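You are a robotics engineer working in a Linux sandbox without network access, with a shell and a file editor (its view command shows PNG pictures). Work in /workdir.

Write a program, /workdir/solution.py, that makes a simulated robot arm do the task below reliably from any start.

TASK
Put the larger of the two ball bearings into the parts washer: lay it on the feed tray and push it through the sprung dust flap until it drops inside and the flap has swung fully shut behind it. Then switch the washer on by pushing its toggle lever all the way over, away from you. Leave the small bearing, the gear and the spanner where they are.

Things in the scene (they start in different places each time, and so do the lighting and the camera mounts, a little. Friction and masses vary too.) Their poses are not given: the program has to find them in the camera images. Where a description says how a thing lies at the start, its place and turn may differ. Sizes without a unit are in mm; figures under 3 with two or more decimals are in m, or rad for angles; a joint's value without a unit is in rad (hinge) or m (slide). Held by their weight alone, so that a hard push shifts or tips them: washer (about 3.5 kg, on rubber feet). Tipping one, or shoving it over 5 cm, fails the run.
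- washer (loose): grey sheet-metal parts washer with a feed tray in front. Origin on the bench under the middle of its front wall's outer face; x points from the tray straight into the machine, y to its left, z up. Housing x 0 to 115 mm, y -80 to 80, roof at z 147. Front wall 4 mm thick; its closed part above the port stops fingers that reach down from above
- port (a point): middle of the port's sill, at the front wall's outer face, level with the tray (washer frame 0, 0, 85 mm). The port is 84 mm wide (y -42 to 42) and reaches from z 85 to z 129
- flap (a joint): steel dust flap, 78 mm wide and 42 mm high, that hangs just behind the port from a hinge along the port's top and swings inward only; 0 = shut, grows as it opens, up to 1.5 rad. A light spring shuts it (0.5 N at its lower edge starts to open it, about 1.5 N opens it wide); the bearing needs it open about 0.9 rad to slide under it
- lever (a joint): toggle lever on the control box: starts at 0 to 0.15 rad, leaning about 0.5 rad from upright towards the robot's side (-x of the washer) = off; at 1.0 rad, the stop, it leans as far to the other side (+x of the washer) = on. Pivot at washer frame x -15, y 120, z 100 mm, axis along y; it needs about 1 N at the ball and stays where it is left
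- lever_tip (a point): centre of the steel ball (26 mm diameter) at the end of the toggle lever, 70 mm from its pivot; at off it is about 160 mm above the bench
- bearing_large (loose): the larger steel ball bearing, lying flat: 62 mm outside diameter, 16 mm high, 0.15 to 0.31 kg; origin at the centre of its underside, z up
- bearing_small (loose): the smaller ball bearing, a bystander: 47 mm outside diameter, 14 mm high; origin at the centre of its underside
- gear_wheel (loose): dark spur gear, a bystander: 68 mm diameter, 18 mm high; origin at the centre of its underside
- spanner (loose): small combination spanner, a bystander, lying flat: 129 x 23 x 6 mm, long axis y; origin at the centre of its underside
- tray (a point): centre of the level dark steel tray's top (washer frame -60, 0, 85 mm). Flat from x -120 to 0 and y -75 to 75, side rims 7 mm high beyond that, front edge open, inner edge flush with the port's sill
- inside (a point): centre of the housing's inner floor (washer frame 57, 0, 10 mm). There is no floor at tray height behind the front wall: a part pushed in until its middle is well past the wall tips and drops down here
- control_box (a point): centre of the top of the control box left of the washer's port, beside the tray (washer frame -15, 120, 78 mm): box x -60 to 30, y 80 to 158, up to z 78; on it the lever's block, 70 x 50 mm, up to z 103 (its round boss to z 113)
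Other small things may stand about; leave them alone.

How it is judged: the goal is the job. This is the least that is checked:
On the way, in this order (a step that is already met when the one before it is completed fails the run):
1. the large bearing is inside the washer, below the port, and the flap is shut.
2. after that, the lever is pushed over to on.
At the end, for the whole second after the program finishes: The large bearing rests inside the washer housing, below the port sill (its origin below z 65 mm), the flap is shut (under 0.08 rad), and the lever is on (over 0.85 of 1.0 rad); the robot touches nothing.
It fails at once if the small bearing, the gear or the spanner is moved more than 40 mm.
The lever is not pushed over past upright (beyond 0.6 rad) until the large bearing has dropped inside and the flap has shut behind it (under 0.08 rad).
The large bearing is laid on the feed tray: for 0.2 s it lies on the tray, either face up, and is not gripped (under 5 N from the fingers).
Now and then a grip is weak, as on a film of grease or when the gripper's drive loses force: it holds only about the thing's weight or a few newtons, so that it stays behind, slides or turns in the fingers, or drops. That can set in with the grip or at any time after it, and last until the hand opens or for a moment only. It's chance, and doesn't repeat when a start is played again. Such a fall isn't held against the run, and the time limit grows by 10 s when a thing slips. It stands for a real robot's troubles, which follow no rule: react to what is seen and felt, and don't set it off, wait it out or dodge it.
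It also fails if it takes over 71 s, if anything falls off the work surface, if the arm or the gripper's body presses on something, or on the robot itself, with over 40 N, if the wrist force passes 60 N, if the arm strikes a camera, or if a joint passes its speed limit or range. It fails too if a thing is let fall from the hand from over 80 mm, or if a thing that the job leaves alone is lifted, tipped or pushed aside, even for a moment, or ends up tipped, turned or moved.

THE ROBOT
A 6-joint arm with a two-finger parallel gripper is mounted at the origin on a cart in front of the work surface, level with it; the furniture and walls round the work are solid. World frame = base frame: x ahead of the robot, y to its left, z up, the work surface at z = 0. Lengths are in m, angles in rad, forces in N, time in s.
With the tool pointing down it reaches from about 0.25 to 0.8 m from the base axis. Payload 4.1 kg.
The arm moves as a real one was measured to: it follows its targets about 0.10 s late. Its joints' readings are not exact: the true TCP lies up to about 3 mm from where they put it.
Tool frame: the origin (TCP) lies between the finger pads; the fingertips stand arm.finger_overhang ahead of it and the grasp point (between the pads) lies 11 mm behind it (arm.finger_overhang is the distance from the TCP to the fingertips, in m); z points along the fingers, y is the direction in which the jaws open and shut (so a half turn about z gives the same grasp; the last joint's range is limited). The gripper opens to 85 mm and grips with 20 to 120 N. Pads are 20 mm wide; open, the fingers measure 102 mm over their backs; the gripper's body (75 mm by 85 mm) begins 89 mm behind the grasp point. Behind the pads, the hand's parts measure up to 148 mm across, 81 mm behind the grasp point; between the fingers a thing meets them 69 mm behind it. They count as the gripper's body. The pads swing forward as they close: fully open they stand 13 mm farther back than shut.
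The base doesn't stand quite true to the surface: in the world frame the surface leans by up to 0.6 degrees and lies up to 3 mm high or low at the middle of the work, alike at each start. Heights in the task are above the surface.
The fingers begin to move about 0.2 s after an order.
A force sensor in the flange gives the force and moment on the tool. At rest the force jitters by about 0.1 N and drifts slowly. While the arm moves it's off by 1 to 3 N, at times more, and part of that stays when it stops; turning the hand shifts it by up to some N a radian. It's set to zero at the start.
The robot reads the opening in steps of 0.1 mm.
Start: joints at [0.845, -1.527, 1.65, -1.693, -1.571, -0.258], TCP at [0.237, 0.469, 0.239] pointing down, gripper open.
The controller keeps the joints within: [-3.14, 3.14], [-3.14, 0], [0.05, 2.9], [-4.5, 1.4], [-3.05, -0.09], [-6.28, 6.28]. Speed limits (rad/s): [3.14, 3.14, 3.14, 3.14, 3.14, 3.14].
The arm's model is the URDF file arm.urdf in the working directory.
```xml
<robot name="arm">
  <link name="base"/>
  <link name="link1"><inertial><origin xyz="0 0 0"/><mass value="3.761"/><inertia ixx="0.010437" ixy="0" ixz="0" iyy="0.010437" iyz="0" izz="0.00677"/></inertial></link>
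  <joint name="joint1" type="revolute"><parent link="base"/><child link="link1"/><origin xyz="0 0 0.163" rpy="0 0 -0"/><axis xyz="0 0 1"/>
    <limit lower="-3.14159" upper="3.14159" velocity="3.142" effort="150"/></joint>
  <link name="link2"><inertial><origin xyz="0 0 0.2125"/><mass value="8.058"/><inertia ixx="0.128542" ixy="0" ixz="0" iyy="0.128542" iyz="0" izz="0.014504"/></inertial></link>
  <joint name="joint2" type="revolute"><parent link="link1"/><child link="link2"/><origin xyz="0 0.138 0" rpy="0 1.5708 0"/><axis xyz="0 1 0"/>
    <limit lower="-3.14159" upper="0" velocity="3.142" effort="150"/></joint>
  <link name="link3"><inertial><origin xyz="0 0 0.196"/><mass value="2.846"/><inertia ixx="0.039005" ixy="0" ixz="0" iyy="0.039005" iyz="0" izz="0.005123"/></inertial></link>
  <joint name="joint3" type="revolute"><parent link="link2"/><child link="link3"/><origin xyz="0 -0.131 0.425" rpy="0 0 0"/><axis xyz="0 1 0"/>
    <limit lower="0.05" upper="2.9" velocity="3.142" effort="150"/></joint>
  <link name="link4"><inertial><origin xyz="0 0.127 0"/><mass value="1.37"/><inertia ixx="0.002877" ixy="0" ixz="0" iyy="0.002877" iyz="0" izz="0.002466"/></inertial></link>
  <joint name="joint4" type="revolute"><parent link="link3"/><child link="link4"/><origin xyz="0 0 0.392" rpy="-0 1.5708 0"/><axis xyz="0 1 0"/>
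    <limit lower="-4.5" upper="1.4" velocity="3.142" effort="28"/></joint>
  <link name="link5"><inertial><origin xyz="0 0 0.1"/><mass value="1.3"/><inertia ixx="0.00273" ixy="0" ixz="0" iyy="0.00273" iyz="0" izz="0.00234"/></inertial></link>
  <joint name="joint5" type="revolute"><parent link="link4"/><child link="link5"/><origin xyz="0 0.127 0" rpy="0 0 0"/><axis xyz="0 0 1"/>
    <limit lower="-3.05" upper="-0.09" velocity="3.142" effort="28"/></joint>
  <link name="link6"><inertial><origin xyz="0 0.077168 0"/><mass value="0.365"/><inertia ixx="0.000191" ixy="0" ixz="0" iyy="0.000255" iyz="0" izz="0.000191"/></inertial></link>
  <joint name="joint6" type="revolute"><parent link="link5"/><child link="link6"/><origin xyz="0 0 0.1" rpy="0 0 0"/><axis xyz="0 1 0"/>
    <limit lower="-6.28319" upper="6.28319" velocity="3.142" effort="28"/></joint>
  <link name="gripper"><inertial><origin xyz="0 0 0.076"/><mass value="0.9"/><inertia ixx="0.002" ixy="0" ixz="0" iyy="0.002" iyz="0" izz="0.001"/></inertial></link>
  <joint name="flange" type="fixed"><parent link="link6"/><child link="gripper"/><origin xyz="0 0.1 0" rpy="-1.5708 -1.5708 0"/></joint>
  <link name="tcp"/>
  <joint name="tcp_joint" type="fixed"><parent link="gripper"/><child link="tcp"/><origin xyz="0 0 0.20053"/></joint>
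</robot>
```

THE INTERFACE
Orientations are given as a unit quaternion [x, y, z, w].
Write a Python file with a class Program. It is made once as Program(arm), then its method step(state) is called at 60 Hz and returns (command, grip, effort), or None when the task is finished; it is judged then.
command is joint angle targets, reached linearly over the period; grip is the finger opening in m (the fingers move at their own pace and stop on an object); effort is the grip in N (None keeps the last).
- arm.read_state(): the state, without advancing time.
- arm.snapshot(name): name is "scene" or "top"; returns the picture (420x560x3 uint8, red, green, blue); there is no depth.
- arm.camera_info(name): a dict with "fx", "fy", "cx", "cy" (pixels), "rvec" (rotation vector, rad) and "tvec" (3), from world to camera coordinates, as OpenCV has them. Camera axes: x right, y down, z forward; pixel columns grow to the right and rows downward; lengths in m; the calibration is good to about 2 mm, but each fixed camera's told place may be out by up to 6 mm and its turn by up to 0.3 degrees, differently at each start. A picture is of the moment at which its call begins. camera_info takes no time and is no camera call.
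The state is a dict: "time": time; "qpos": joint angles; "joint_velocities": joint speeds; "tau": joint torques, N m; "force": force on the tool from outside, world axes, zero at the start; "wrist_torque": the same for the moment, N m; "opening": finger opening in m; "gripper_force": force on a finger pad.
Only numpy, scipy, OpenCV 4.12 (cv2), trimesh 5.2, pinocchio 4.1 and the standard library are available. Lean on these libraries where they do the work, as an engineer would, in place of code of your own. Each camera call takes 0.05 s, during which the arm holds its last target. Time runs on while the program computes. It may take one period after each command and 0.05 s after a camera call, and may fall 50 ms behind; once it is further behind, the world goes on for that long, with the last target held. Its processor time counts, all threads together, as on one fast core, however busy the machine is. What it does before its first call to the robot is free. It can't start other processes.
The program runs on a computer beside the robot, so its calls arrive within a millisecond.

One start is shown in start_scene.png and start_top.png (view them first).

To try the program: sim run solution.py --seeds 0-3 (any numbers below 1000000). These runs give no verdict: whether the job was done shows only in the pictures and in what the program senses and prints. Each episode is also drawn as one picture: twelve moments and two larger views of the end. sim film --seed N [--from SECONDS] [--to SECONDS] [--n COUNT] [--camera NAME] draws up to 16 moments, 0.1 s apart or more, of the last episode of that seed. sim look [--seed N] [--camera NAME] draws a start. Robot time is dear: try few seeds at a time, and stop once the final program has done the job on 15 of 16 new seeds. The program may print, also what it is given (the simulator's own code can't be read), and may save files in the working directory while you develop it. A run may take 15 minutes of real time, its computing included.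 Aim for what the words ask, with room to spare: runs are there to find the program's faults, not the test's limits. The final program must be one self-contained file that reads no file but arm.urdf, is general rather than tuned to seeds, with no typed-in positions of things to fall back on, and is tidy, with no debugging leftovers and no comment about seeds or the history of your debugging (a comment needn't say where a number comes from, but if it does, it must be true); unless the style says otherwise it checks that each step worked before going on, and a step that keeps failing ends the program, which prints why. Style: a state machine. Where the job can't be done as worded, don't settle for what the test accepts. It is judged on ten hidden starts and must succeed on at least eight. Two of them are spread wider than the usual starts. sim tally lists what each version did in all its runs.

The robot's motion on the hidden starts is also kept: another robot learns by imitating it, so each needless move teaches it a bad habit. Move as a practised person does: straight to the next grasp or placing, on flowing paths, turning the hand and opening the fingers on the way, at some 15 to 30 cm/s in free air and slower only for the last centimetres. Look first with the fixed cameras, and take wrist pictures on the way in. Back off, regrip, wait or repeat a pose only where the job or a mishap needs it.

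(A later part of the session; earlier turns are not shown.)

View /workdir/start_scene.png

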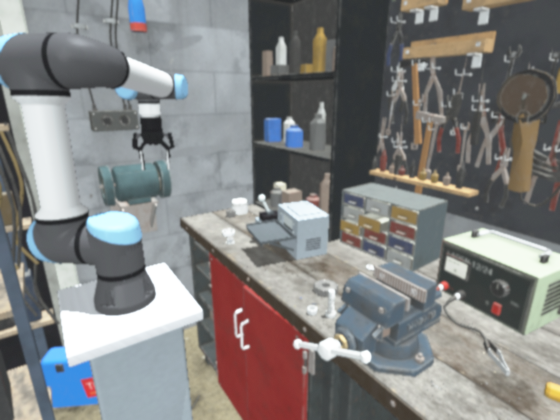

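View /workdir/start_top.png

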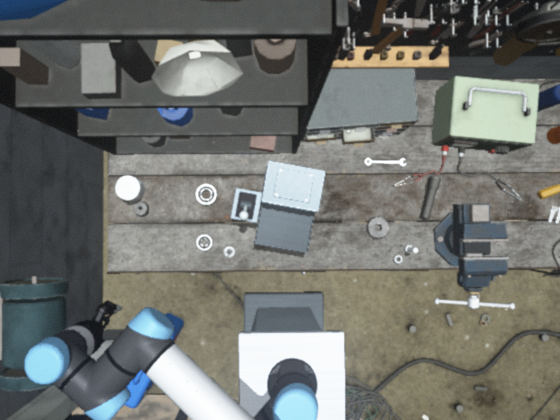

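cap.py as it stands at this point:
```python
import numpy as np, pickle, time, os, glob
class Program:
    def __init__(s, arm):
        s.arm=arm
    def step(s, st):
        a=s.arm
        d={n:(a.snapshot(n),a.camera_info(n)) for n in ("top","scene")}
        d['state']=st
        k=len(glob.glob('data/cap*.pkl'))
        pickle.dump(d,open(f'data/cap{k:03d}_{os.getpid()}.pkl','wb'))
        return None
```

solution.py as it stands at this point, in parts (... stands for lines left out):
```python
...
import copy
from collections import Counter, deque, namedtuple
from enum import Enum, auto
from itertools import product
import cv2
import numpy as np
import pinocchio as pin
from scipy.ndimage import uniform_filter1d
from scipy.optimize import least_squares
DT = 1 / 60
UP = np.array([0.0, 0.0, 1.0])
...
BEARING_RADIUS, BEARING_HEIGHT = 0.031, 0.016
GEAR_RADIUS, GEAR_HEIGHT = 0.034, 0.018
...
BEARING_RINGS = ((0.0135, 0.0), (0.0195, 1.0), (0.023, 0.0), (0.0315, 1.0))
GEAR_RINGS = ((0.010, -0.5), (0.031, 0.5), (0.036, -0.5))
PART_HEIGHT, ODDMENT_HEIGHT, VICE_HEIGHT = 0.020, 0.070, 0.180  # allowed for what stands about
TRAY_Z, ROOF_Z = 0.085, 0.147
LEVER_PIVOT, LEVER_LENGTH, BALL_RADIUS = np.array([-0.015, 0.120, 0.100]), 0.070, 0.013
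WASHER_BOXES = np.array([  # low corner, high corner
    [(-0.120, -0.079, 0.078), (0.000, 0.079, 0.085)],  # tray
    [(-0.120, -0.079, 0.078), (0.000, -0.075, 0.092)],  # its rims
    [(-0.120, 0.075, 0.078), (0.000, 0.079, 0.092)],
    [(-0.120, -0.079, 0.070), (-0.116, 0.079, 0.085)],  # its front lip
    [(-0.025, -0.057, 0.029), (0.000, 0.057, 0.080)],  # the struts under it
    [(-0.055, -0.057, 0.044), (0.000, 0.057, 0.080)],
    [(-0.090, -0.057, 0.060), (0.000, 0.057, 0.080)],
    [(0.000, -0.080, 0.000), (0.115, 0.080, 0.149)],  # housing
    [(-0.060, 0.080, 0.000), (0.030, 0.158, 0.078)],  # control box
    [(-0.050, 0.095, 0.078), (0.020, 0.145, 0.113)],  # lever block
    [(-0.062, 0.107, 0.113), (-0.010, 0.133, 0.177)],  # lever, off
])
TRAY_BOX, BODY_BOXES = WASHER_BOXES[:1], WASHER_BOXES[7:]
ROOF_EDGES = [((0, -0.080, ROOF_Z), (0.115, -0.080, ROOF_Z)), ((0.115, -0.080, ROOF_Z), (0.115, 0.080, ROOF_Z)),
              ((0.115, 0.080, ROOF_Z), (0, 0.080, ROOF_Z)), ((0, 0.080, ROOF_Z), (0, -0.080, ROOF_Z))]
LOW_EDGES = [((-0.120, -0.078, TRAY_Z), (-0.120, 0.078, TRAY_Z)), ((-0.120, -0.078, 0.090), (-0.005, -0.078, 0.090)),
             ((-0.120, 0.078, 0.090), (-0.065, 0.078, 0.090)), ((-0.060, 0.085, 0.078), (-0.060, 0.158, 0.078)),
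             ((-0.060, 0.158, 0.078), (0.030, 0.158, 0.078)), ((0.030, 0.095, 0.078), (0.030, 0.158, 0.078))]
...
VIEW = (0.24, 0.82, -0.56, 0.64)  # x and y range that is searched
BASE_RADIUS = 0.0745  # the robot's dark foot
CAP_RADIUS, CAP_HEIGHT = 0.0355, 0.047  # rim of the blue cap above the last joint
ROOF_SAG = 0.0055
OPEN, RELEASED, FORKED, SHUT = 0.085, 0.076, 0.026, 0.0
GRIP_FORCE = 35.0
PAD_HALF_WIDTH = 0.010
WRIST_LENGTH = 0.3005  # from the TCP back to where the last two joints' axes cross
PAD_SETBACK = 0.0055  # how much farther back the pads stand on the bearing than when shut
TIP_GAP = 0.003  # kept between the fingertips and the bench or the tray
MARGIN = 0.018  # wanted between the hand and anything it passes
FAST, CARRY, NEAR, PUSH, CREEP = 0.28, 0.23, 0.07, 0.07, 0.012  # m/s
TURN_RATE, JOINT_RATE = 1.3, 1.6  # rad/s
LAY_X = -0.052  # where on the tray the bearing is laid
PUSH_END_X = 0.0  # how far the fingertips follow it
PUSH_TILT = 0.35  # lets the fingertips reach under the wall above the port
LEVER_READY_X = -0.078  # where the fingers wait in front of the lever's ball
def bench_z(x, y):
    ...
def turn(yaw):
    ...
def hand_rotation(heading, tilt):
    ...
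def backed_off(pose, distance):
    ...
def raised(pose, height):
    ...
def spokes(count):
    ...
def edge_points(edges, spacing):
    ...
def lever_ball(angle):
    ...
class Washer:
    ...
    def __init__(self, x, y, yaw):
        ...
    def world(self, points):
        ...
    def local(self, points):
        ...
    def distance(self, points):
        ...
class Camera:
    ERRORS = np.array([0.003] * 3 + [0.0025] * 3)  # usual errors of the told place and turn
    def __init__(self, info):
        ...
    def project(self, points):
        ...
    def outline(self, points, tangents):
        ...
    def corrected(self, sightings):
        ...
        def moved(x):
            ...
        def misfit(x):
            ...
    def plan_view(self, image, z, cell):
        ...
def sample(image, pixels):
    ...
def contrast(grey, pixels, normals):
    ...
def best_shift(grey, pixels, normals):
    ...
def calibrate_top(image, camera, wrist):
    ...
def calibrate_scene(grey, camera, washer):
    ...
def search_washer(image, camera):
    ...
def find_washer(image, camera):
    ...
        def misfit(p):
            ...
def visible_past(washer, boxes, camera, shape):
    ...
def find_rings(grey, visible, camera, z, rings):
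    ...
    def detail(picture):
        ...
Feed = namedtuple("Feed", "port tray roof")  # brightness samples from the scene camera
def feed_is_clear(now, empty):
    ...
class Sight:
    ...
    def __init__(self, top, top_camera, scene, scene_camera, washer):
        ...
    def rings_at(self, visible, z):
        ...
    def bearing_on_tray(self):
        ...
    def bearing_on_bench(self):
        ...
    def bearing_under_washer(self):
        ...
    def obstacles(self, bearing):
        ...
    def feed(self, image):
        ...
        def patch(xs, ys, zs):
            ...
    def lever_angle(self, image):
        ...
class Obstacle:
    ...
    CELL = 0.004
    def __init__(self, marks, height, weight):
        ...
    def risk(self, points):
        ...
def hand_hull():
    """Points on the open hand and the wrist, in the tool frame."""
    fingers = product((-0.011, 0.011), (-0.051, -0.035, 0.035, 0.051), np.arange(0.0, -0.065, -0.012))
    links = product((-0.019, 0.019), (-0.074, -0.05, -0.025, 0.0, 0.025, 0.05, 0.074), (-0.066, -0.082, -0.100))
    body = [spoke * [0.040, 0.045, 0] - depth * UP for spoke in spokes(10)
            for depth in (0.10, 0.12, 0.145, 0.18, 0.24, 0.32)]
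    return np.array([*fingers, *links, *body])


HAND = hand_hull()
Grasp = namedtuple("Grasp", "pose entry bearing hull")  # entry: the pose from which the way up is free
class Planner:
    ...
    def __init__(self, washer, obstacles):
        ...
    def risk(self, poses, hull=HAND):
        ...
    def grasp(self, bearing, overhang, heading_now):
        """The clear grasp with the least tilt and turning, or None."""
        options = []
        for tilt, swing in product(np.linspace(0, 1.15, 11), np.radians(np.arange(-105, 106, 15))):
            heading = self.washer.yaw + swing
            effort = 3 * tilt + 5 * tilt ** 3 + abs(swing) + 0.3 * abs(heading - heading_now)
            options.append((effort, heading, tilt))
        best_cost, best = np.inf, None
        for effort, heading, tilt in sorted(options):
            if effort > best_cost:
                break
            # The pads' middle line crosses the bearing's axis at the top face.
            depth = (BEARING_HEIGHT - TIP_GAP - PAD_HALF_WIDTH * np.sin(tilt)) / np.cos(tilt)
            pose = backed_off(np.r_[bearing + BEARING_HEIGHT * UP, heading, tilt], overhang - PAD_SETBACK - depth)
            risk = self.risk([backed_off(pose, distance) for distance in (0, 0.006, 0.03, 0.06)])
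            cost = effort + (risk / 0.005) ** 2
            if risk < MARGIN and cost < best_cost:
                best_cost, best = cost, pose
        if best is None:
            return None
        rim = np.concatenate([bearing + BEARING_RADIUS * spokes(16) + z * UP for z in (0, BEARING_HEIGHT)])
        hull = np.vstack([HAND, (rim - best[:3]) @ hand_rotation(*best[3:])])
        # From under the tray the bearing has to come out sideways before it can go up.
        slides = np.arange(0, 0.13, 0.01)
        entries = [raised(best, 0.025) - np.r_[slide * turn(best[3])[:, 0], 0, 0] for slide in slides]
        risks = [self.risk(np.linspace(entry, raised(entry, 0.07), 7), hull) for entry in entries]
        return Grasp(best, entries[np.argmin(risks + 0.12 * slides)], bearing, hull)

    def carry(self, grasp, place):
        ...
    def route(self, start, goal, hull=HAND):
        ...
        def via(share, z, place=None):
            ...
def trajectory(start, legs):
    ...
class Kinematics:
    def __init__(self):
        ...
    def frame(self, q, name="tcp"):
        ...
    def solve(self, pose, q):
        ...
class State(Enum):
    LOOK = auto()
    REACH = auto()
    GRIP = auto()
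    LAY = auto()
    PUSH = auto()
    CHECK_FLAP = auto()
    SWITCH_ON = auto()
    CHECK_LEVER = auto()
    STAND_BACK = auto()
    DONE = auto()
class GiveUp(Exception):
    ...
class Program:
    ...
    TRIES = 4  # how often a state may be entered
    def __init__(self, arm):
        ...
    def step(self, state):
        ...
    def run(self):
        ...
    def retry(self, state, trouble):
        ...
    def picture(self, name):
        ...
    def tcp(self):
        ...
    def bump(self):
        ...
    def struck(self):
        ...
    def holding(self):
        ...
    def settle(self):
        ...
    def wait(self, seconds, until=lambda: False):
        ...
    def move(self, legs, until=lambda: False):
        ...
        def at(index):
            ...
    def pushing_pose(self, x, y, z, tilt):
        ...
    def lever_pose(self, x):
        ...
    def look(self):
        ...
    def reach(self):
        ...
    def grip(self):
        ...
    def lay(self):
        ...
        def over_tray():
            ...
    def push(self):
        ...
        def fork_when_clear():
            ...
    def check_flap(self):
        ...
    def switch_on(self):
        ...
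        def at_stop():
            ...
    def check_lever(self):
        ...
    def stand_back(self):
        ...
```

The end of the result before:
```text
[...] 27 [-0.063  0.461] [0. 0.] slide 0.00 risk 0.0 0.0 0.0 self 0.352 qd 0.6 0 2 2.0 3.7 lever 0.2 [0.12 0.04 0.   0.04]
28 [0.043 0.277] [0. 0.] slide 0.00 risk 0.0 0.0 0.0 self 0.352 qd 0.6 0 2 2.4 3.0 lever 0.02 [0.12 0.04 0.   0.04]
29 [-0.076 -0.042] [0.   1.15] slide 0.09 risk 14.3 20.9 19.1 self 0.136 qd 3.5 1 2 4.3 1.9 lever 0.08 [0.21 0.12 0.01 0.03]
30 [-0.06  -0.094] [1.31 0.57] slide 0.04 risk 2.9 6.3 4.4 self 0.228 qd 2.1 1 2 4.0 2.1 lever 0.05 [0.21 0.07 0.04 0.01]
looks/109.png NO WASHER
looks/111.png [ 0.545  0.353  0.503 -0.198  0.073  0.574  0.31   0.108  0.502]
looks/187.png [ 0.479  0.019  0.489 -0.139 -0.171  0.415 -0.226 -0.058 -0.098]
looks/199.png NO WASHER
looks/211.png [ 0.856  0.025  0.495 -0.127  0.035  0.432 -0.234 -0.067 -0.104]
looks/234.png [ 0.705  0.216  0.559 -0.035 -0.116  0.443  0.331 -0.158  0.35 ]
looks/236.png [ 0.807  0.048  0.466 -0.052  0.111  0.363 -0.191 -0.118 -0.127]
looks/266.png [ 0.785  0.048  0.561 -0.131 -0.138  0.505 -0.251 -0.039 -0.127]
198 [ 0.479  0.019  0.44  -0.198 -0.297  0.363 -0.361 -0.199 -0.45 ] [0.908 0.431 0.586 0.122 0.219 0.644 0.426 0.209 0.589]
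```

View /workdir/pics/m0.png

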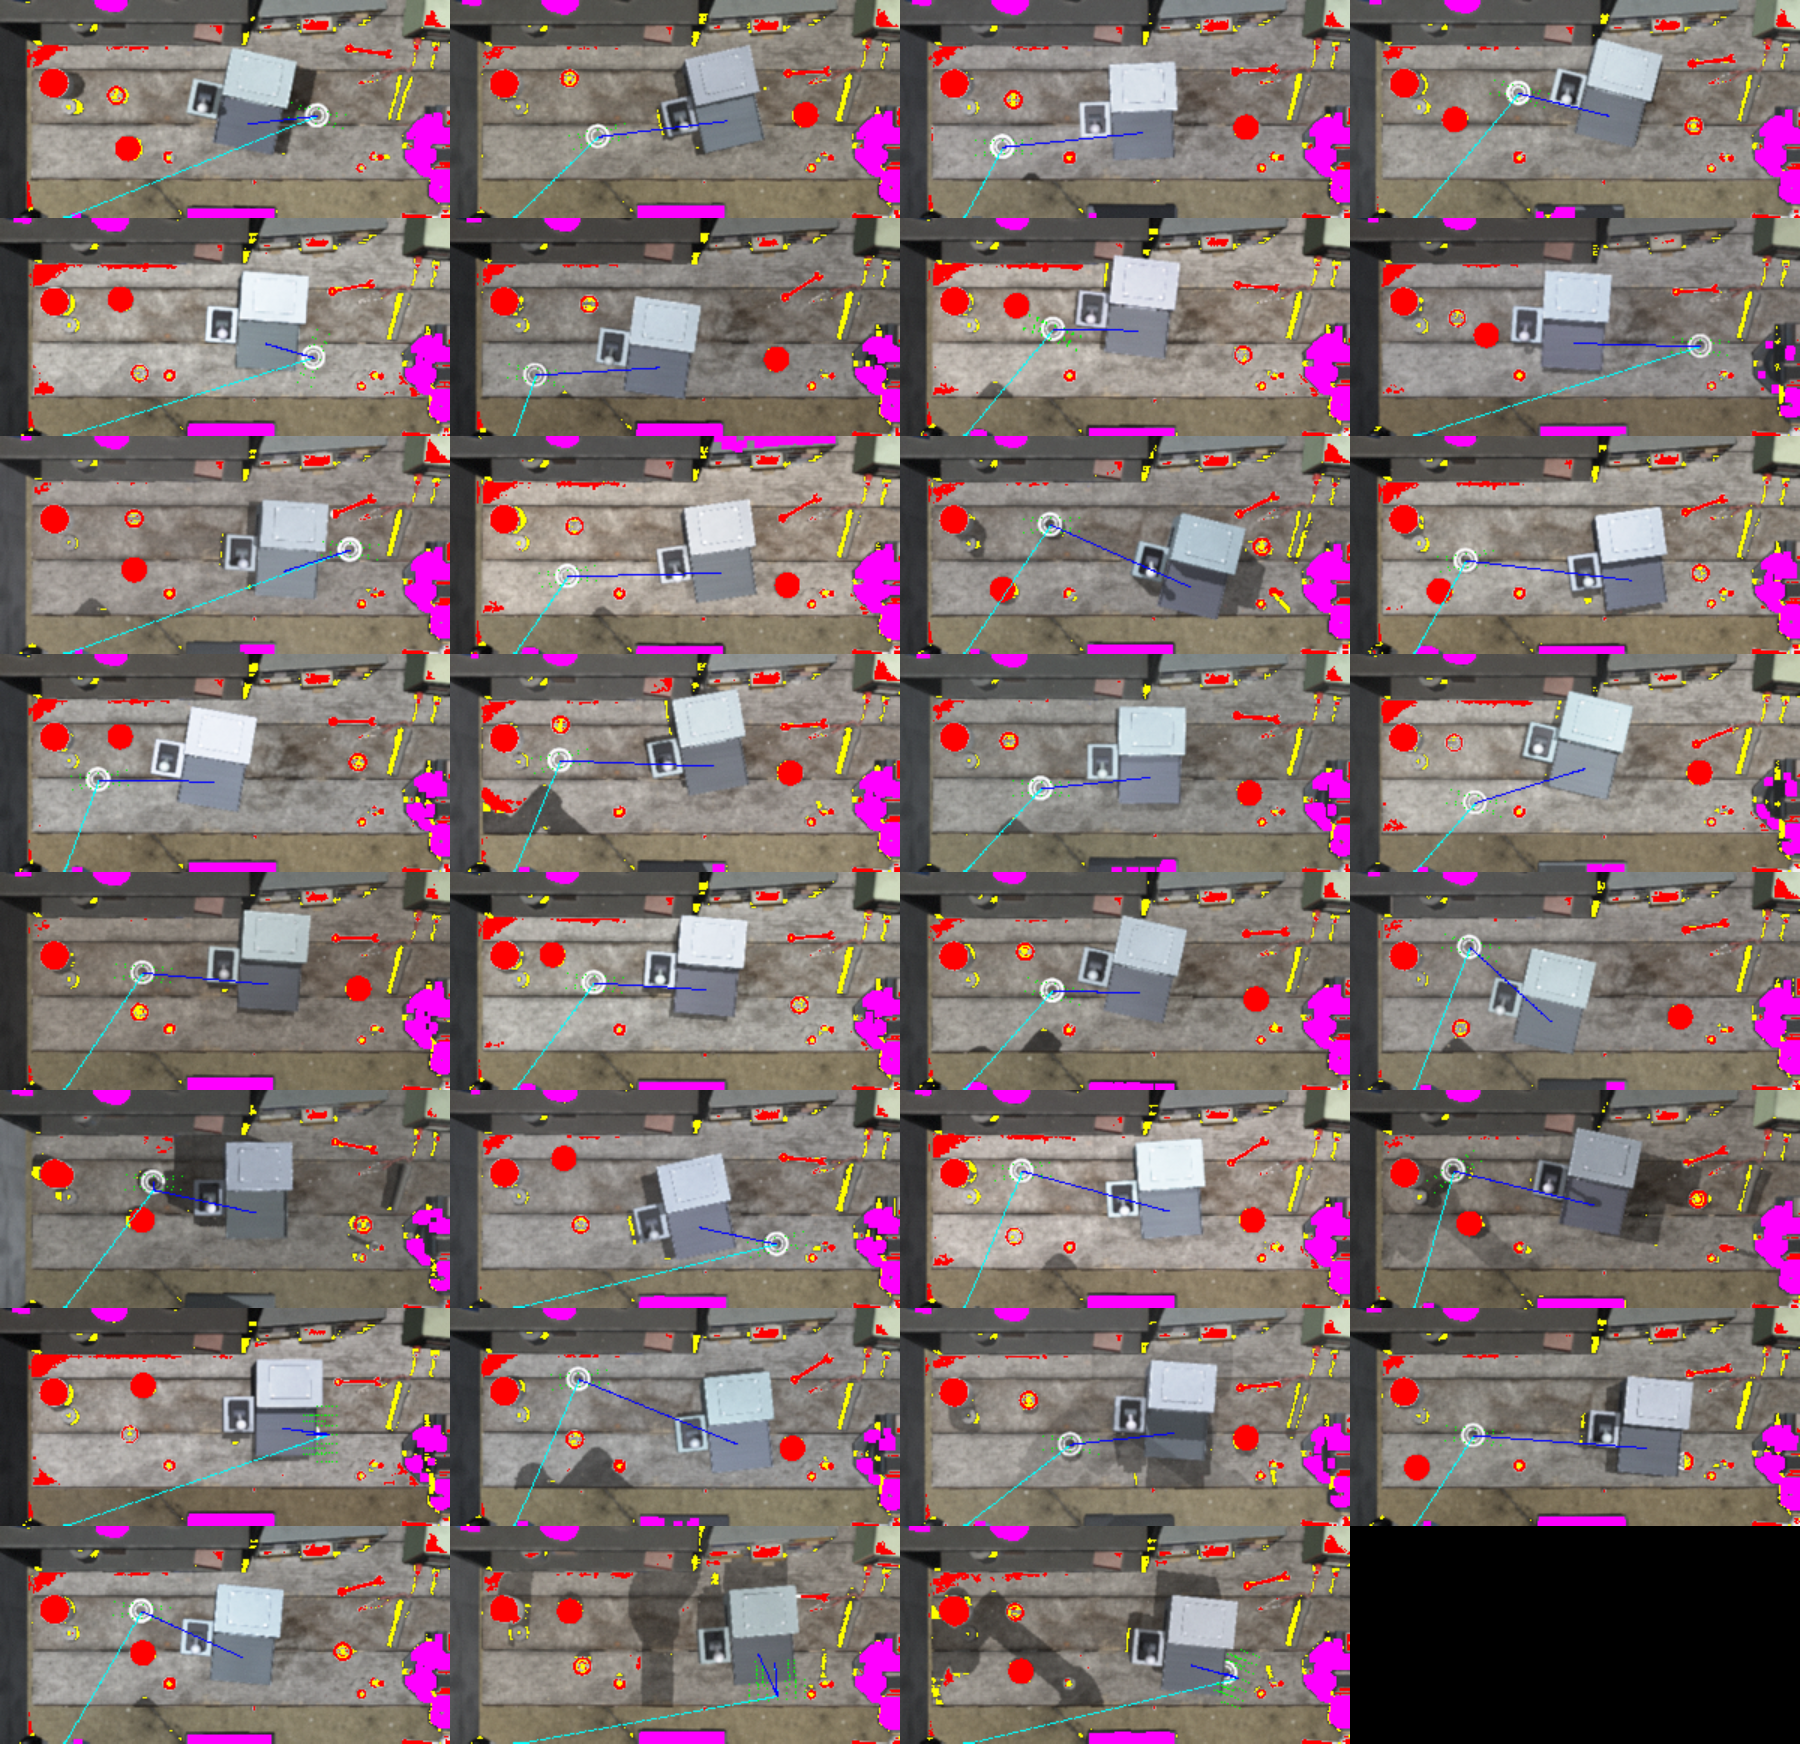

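```bash
cd /workdir; python - <<'E'
from solution import *
import pickle,glob
np.set_printoptions(suppress=True,precision=3,linewidth=200)
K=Kinematics()
d=pickle.load(open(sorted(glob.glob('data/cap*'))[2],'rb'));top=d['top'][0].astype(np.float32);sc=d['scene'][0].astype(np.float32)
c=calibrate_top(top,Camera(d['top'][1]),K.frame(d['state']['qpos'],'link6').translation)
w=find_washer(top,c);s=Sight(top,c,sc,Camera(d['scene'][1]),w);b=s.bearing_on_bench();P=Planner(w,s.obstacles(b));G=P.grasp(b,.008,1.1)
laid,C=P.carry(G,w.world([LAY_X,0,TRAY_Z]));print([w.local(p[:3]) for p in C])
a=C[0];g=C[-1]
vs=[np.r_[w.world([-.125,y,0])[:2],g[2:]] for y in(.16,.08)]
for u,v in zip([a]+vs,vs+[g]):
    for p in np.linspace(u,v,6):print(w.local(p[:3]),round(P.risk([p],G.hull)*1e3,1),[round(o.risk(G.hull@hand_rotation(*p[3:]).T+p[:3])*1e3,1) for o in P.obstacles])
E
sed -n '/    def route/,/^def traj/p' solution.py
```

```text
[array([-0.079,  0.372,  0.052]), array([-0.079,  0.372,  0.211]), array([-0.052,  0.   ,  0.211]), array([-0.052,  0.   ,  0.117])]
[-0.079  0.372  0.052] 0.0 [np.float64(0.0), np.float64(0.0), np.float64(0.0)]
[-0.089  0.33   0.065] 0.0 [np.float64(0.0), np.float64(0.0), np.float64(0.0)]
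[-0.098  0.287  0.078] 0.0 [np.float64(0.0), np.float64(0.0), np.float64(0.0)]
[-0.107  0.245  0.091] 0.9 [np.float64(0.0), np.float64(0.9), np.float64(0.0)]
[-0.116  0.202  0.104] 0.0 [np.float64(0.0), np.float64(0.0), np.float64(0.0)]
[-0.125  0.16   0.117] 0.0 [np.float64(0.0), np.float64(0.0), np.float64(0.0)]
[-0.125  0.16   0.117] 0.0 [np.float64(0.0), np.float64(0.0), np.float64(0.0)]
[-0.125  0.144  0.117] 0.0 [np.float64(0.0), np.float64(0.0), np.float64(0.0)]
[-0.125  0.128  0.117] 0.0 [np.float64(0.0), np.float64(0.0), np.float64(0.0)]
[-0.125  0.112  0.117] 0.0 [np.float64(0.0), np.float64(0.0), np.float64(0.0)]
[-0.125  0.096  0.117] 0.0 [np.float64(0.0), np.float64(0.0), np.float64(0.0)]
[-0.125  0.08   0.117] 0.0 [np.float64(0.0), np.float64(0.0), np.float64(0.0)]
[-0.125  0.08   0.117] 0.0 [np.float64(0.0), np.float64(0.0), np.float64(0.0)]
[-0.11   0.064  0.117] 0.0 [np.float64(0.0), np.float64(0.0), np.float64(0.0)]
[-0.096  0.048  0.117] 1.8 [np.float64(0.0), np.float64(0.0), np.float64(0.0)]
[-0.081  0.032  0.117] 11.4 [np.float64(0.0), np.float64(0.0), np.float64(0.0)]
[-0.067  0.016  0.117] 0.0 [np.float64(0.0), np.float64(0.0), np.float64(0.0)]
[-0.052  0.     0.117] 0.0 [np.float64(0.0), np.float64(0.0), np.float64(0.0)]
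    def route(self, start, goal, hull=HAND):
        """The shortest clear way from start to goal: straight, over things or round the washer's front."""
        def via(share, z, place=None):
            pose = start + share * (goal - start)
            pose[2] = z
            pose[4] = min(pose[4], start[4] + share ** 4 * (goal[4] - start[4]))  # lean late
            if place is not None:
                pose[:2] = self.washer.world([*place, 0])[:2]
            return pose

        level = max(start[2], goal[2])
        routes = [[start, goal]]
        for z in [level] + [z for z in (0.15, 0.18, 0.21) if z > goal[2]]:
            for shares in ((0.15,), (0.4,), (0.6,), (0.85,), (1,), (0.2, 0.7), (0, 0.6), (0, 1)):
                routes.append([start, *(via(share, z) for share in shares), goal])
        for x in (-0.11, -0.125, -0.14, -0.16):
            for ys in ((-0.12,), (0.07,), (0.10,), (0.13,), (0.16, 0.08), (0.19, 0.08)):
                places = np.array([self.washer.local(start[:3])[:2], *((x, y) for y in ys),
                                   self.washer.local(goal[:3])[:2]])
                way = np.cumsum(np.linalg.norm(np.diff(places, axis=0), axis=1))
                routes.append([start, *(via(s / way[-1], level, p) for s, p in zip(way, places[1:-1])), goal])
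        routes.sort(key=lambda route: np.linalg.norm(np.diff(route, axis=0)[:, :3], axis=1).sum())
        unavoidable = self.risk([start, goal], hull) + 0.002
        best_risk, best = np.inf, None
        for route in routes:
            poses = np.concatenate([np.linspace(a, b, int(np.linalg.norm((b - a)[:3]) / 0.015) + 2)
                                    for a, b in zip(route, route[1:])])
            if self.risk(poses[::4], hull) < best_risk:  # a quick look first
                risk = self.risk(poses, hull)
                if risk < best_risk:
                    best_risk, best = risk - 0.001, route
                if risk <= unavoidable:
                    break
        return best


def trajectory(start, legs):
```

```bash
cd /workdir; python - <<'E'
s=open('solution.py').read()
def rep(a,b):
    global s
    assert s.count(a)==1,a
    s=s.replace(a,b)
rep("for x in (-0.11, -0.125, -0.14, -0.16):","for x in (-0.06, -0.11, -0.125, -0.14, -0.16):")
rep("((-0.12,), (0.07,), (0.10,), (0.13,), (0.16, 0.08), (0.19, 0.08))","((-0.15,), (-0.12,), (0.05,), (0.08,), (0.11,), (0.15, 0.05), (0.19, 0.05))")
rep("""    links = product((-0.019, 0.019), (-0.074, -0.05, -0.025, 0.0, 0.025, 0.05, 0.074), (-0.066, -0.082, -0.100))
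""","""    links = [(x, y, -depth) for depth, half in ((0.066, 0.064), (0.082, 0.074), (0.100, 0.074))
             for x in (-0.019, 0.019) for y in np.linspace(-half, half, 7)]
""")
rep("""        risks = [self.risk(np.linspace(entry, raised(entry, 0.07), 7), hull) for entry in entries]
        return Grasp(best, entries[np.argmin(risks + 0.12 * slides)], bearing, hull)""","""        risks = np.array([self.risk(np.linspace(entry, raised(entry, 0.07), 7), hull) for entry in entries])
        return Grasp(best, entries[np.argmin((risks / 0.005) ** 2 + 30 * slides)], bearing, hull)""")
open('solution.py','w').write(s)
E
OMP_NUM_THREADS=1 python t5.py; for s in 199 211 234; do sim run cap.py --seeds $s | head -1; done;  OMP_NUM_THREADS=1 python t5.py | tail -3
```

View /workdir/pics/m0.png

```text
0 [ 0.009 -0.177] [0. 0.] slide 0.00 risk 0.0 0.0 1.4 self 0.336 qd 0.8 1 1 3.8 1.9 lever 0.1 [0.19 0.06 0.05 0.02]
1 [-0.019  0.342] [0. 0.] slide 0.00 risk 0.0 0.0 0.0 self 0.316 qd 0.6 0 2 2.1 2.5 lever 0.1 [0.17 0.08 0.   0.04]
2 [-0.079  0.372] [0. 0.] slide 0.00 risk 0.0 0.0 1.5 self 0.318 qd 0.7 0 2 1.8 2.5 lever 0.15 [0.16 0.07 0.   0.04]
3 [-0.053  0.247] [0. 0.] slide 0.00 risk 0.0 0.0 0.0 self 0.341 qd 0.6 0 2 2.5 2.2 lever 0.02 [0.17 0.07 0.   0.04]
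4 [-0.078 -0.131] [1.31 0.  ] slide 0.00 risk 0.0 0.0 0.0 self 0.331 qd 1.6 1 2 3.6 1.9 lever 0.12 [0.15 0.06 0.05 0.01]
5 [-0.119  0.322] [0. 0.] slide 0.00 risk 0.0 0.0 0.0 self 0.333 qd 1.0 0 2 1.8 3.1 lever 0.02 [0.13 0.06 0.   0.04]
6 [-0.074  0.222] [-0.52  0.  ] slide 0.00 risk 0.0 0.0 0.3 self 0.349 qd 0.9 0 2 2.3 1.9 lever 0.05 [0.15 0.05 0.   0.03]
7 [-0.037 -0.335] [0. 0.] slide 0.00 risk 0.0 0.0 0.6 self 0.317 qd 0.8 0 1 3.8 2.1 lever 0.05 [0.12 0.05 0.   0.01]
8 [ 0.017 -0.17 ] [0. 0.] slide 0.00 risk 2.4 2.4 2.4 self 0.353 qd 0.8 1 2 4.2 2.3 lever 0.05 [0.13 0.06 0.04 0.03]
9 [-0.008  0.404] [0. 0.] slide 0.00 risk 0.0 0.4 0.0 self 0.348 qd 0.6 1 2 1.9 3.5 lever 0.08 [0.13 0.05 0.   0.05]
10 [0.019 0.4  ] [0.52 0.  ] slide 0.00 risk 1.1 3.0 1.1 self 0.337 qd 0.6 0 2 2.4 3.5 lever 0.08 [0.12 0.05 0.   0.07]
11 [0.058 0.428] [0. 0.] slide 0.00 risk 0.0 1.4 0.0 self 0.342 qd 0.6 1 2 2.0 3.6 lever 0.18 [0.13 0.05 0.   0.04]
12 [-0.1    0.301] [0.26 0.  ] slide 0.00 risk 0.0 0.0 2.2 self 0.346 qd 0.6 0 2 1.9 2.1 lever 0.15 [0.14 0.06 0.   0.02]
13 [0.031 0.397] [0. 0.] slide 0.00 risk 0.0 0.0 0.0 self 0.334 qd 0.5 0 2 2.1 2.8 lever 0.15 [0.16 0.06 0.   0.04]
14 [-0.086  0.287] [0. 0.] slide 0.00 risk 0.0 0.0 0.0 self 0.330 qd 0.6 0 2 2.1 2.1 lever 0.02 [0.16 0.07 0.   0.04]
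15 [-0.208  0.26 ] [0. 0.] slide 0.00 risk 0.0 2.1 0.3 self 0.349 qd 0.8 1 2 1.9 2.1 lever 0.12 [0.16 0.06 0.01 0.04]
16 [-0.047  0.332] [0. 0.] slide 0.00 risk 0.0 0.0 0.0 self 0.345 qd 0.5 0 2 2.3 2.4 lever 0.1 [0.14 0.05 0.   0.03]
17 [-0.059  0.295] [0. 0.] slide 0.00 risk 0.0 0.0 1.5 self 0.339 qd 0.5 0 2 2.2 2.2 lever 0.08 [0.13 0.05 0.   0.03]
18 [-0.097  0.224] [0. 0.] slide 0.00 risk 0.0 1.2 0.0 self 0.343 qd 0.5 0 2 2.2 1.9 lever 0.08 [0.16 0.07 0.   0.03]
19 [0.092 0.255] [0. 0.] slide 0.00 risk 0.0 0.0 0.0 self 0.335 qd 0.7 0 2 2.4 3.0 lever 0.0 [0.17 0.07 0.   0.06]
20 [0.028 0.271] [0. 0.] slide 0.00 risk 3.0 3.7 3.0 self 0.361 qd 0.6 0 2 2.4 3.0 lever 0.05 [0.16 0.07 0.   0.05]
21 [-0.135 -0.191] [0. 0.] slide 0.00 risk 0.0 0.0 0.0 self 0.320 qd 0.8 1 1 3.5 1.7 lever 0.12 [0.16 0.06 0.02 0.02]
22 [0.077 0.383] [0. 0.] slide 0.00 risk 0.0 0.0 0.0 self 0.328 qd 0.6 0 2 2.4 2.9 lever 0.05 [0.16 0.06 0.   0.04]
23 [-0.038  0.383] [1.05 0.  ] slide 0.00 risk 0.6 1.9 1.8 self 0.368 qd 0.6 0 2 2.3 3.4 lever 0.08 [0.16 0.07 0.   0.09]
24 [-0.064 -0.068] [1.31 0.8 ] slide 0.06 risk 10.3 12.5 11.8 self 0.202 qd 2.5 1 1 4.2 2.0 lever 0.08 [0.27 0.14 0.04 0.02]
25 [0.159 0.404] [0. 0.] slide 0.00 risk 0.0 0.0 0.0 self 0.304 qd 0.7 0 2 2.5 3.2 lever 0.18 [0.17 0.06 0.   0.05]
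26 [-0.101  0.272] [0. 0.] slide 0.00 risk 0.0 0.0 0.0 self 0.328 qd 0.6 1 2 2.2 2.0 lever 0.02 [0.16 0.07 0.01 0.03]
27 [-0.063  0.461] [0. 0.] slide 0.00 risk 0.0 0.0 0.0 self 0.352 qd 0.6 0 2 2.0 3.7 lever 0.2 [0.16 0.06 0.   0.07]
28 [0.043 0.277] [0. 0.] slide 0.00 risk 0.0 0.0 0.0 self 0.352 qd 0.6 0 2 2.4 3.0 lever 0.02 [0.16 0.07 0.   0.06]
29 [-0.076 -0.042] [0.   1.15] slide 0.09 risk 14.3 19.5 17.7 self 0.136 qd 3.5 1 2 4.3 1.9 lever 0.08 [0.29 0.17 0.02 0.06]
30 [-0.06  -0.094] [1.31 0.57] slide 0.04 risk 4.0 7.4 6.6 self 0.228 qd 2.1 1 1 4.0 2.0 lever 0.05 [0.27 0.11 0.05 0.01]
seed 199: ran (1.4 s)
seed 211: ran (1.4 s)
seed 234: ran (1.4 s)
31 [ 0.035 -0.373] [0. 0.] slide 0.00 risk 0.0 0.0 0.0 self 0.329 qd 0.7 0 1 3.8 2.4 lever 0.02 [0.15 0.06 0.   0.01]
32 [-0.066 -0.108] [1.57 0.12] slide 0.02 risk 2.4 2.4 2.4 self 0.340 qd 1.6 1 2 4.0 2.2 lever 0.02 [0.13 0.07 0.04 0.01]
33 [-0.155  0.343] [0. 0.] slide 0.00 risk 0.0 0.1 0.0 self 0.346 qd 0.7 1 2 1.9 2.4 lever 0.08 [0.15 0.05 0.   0.03]
```

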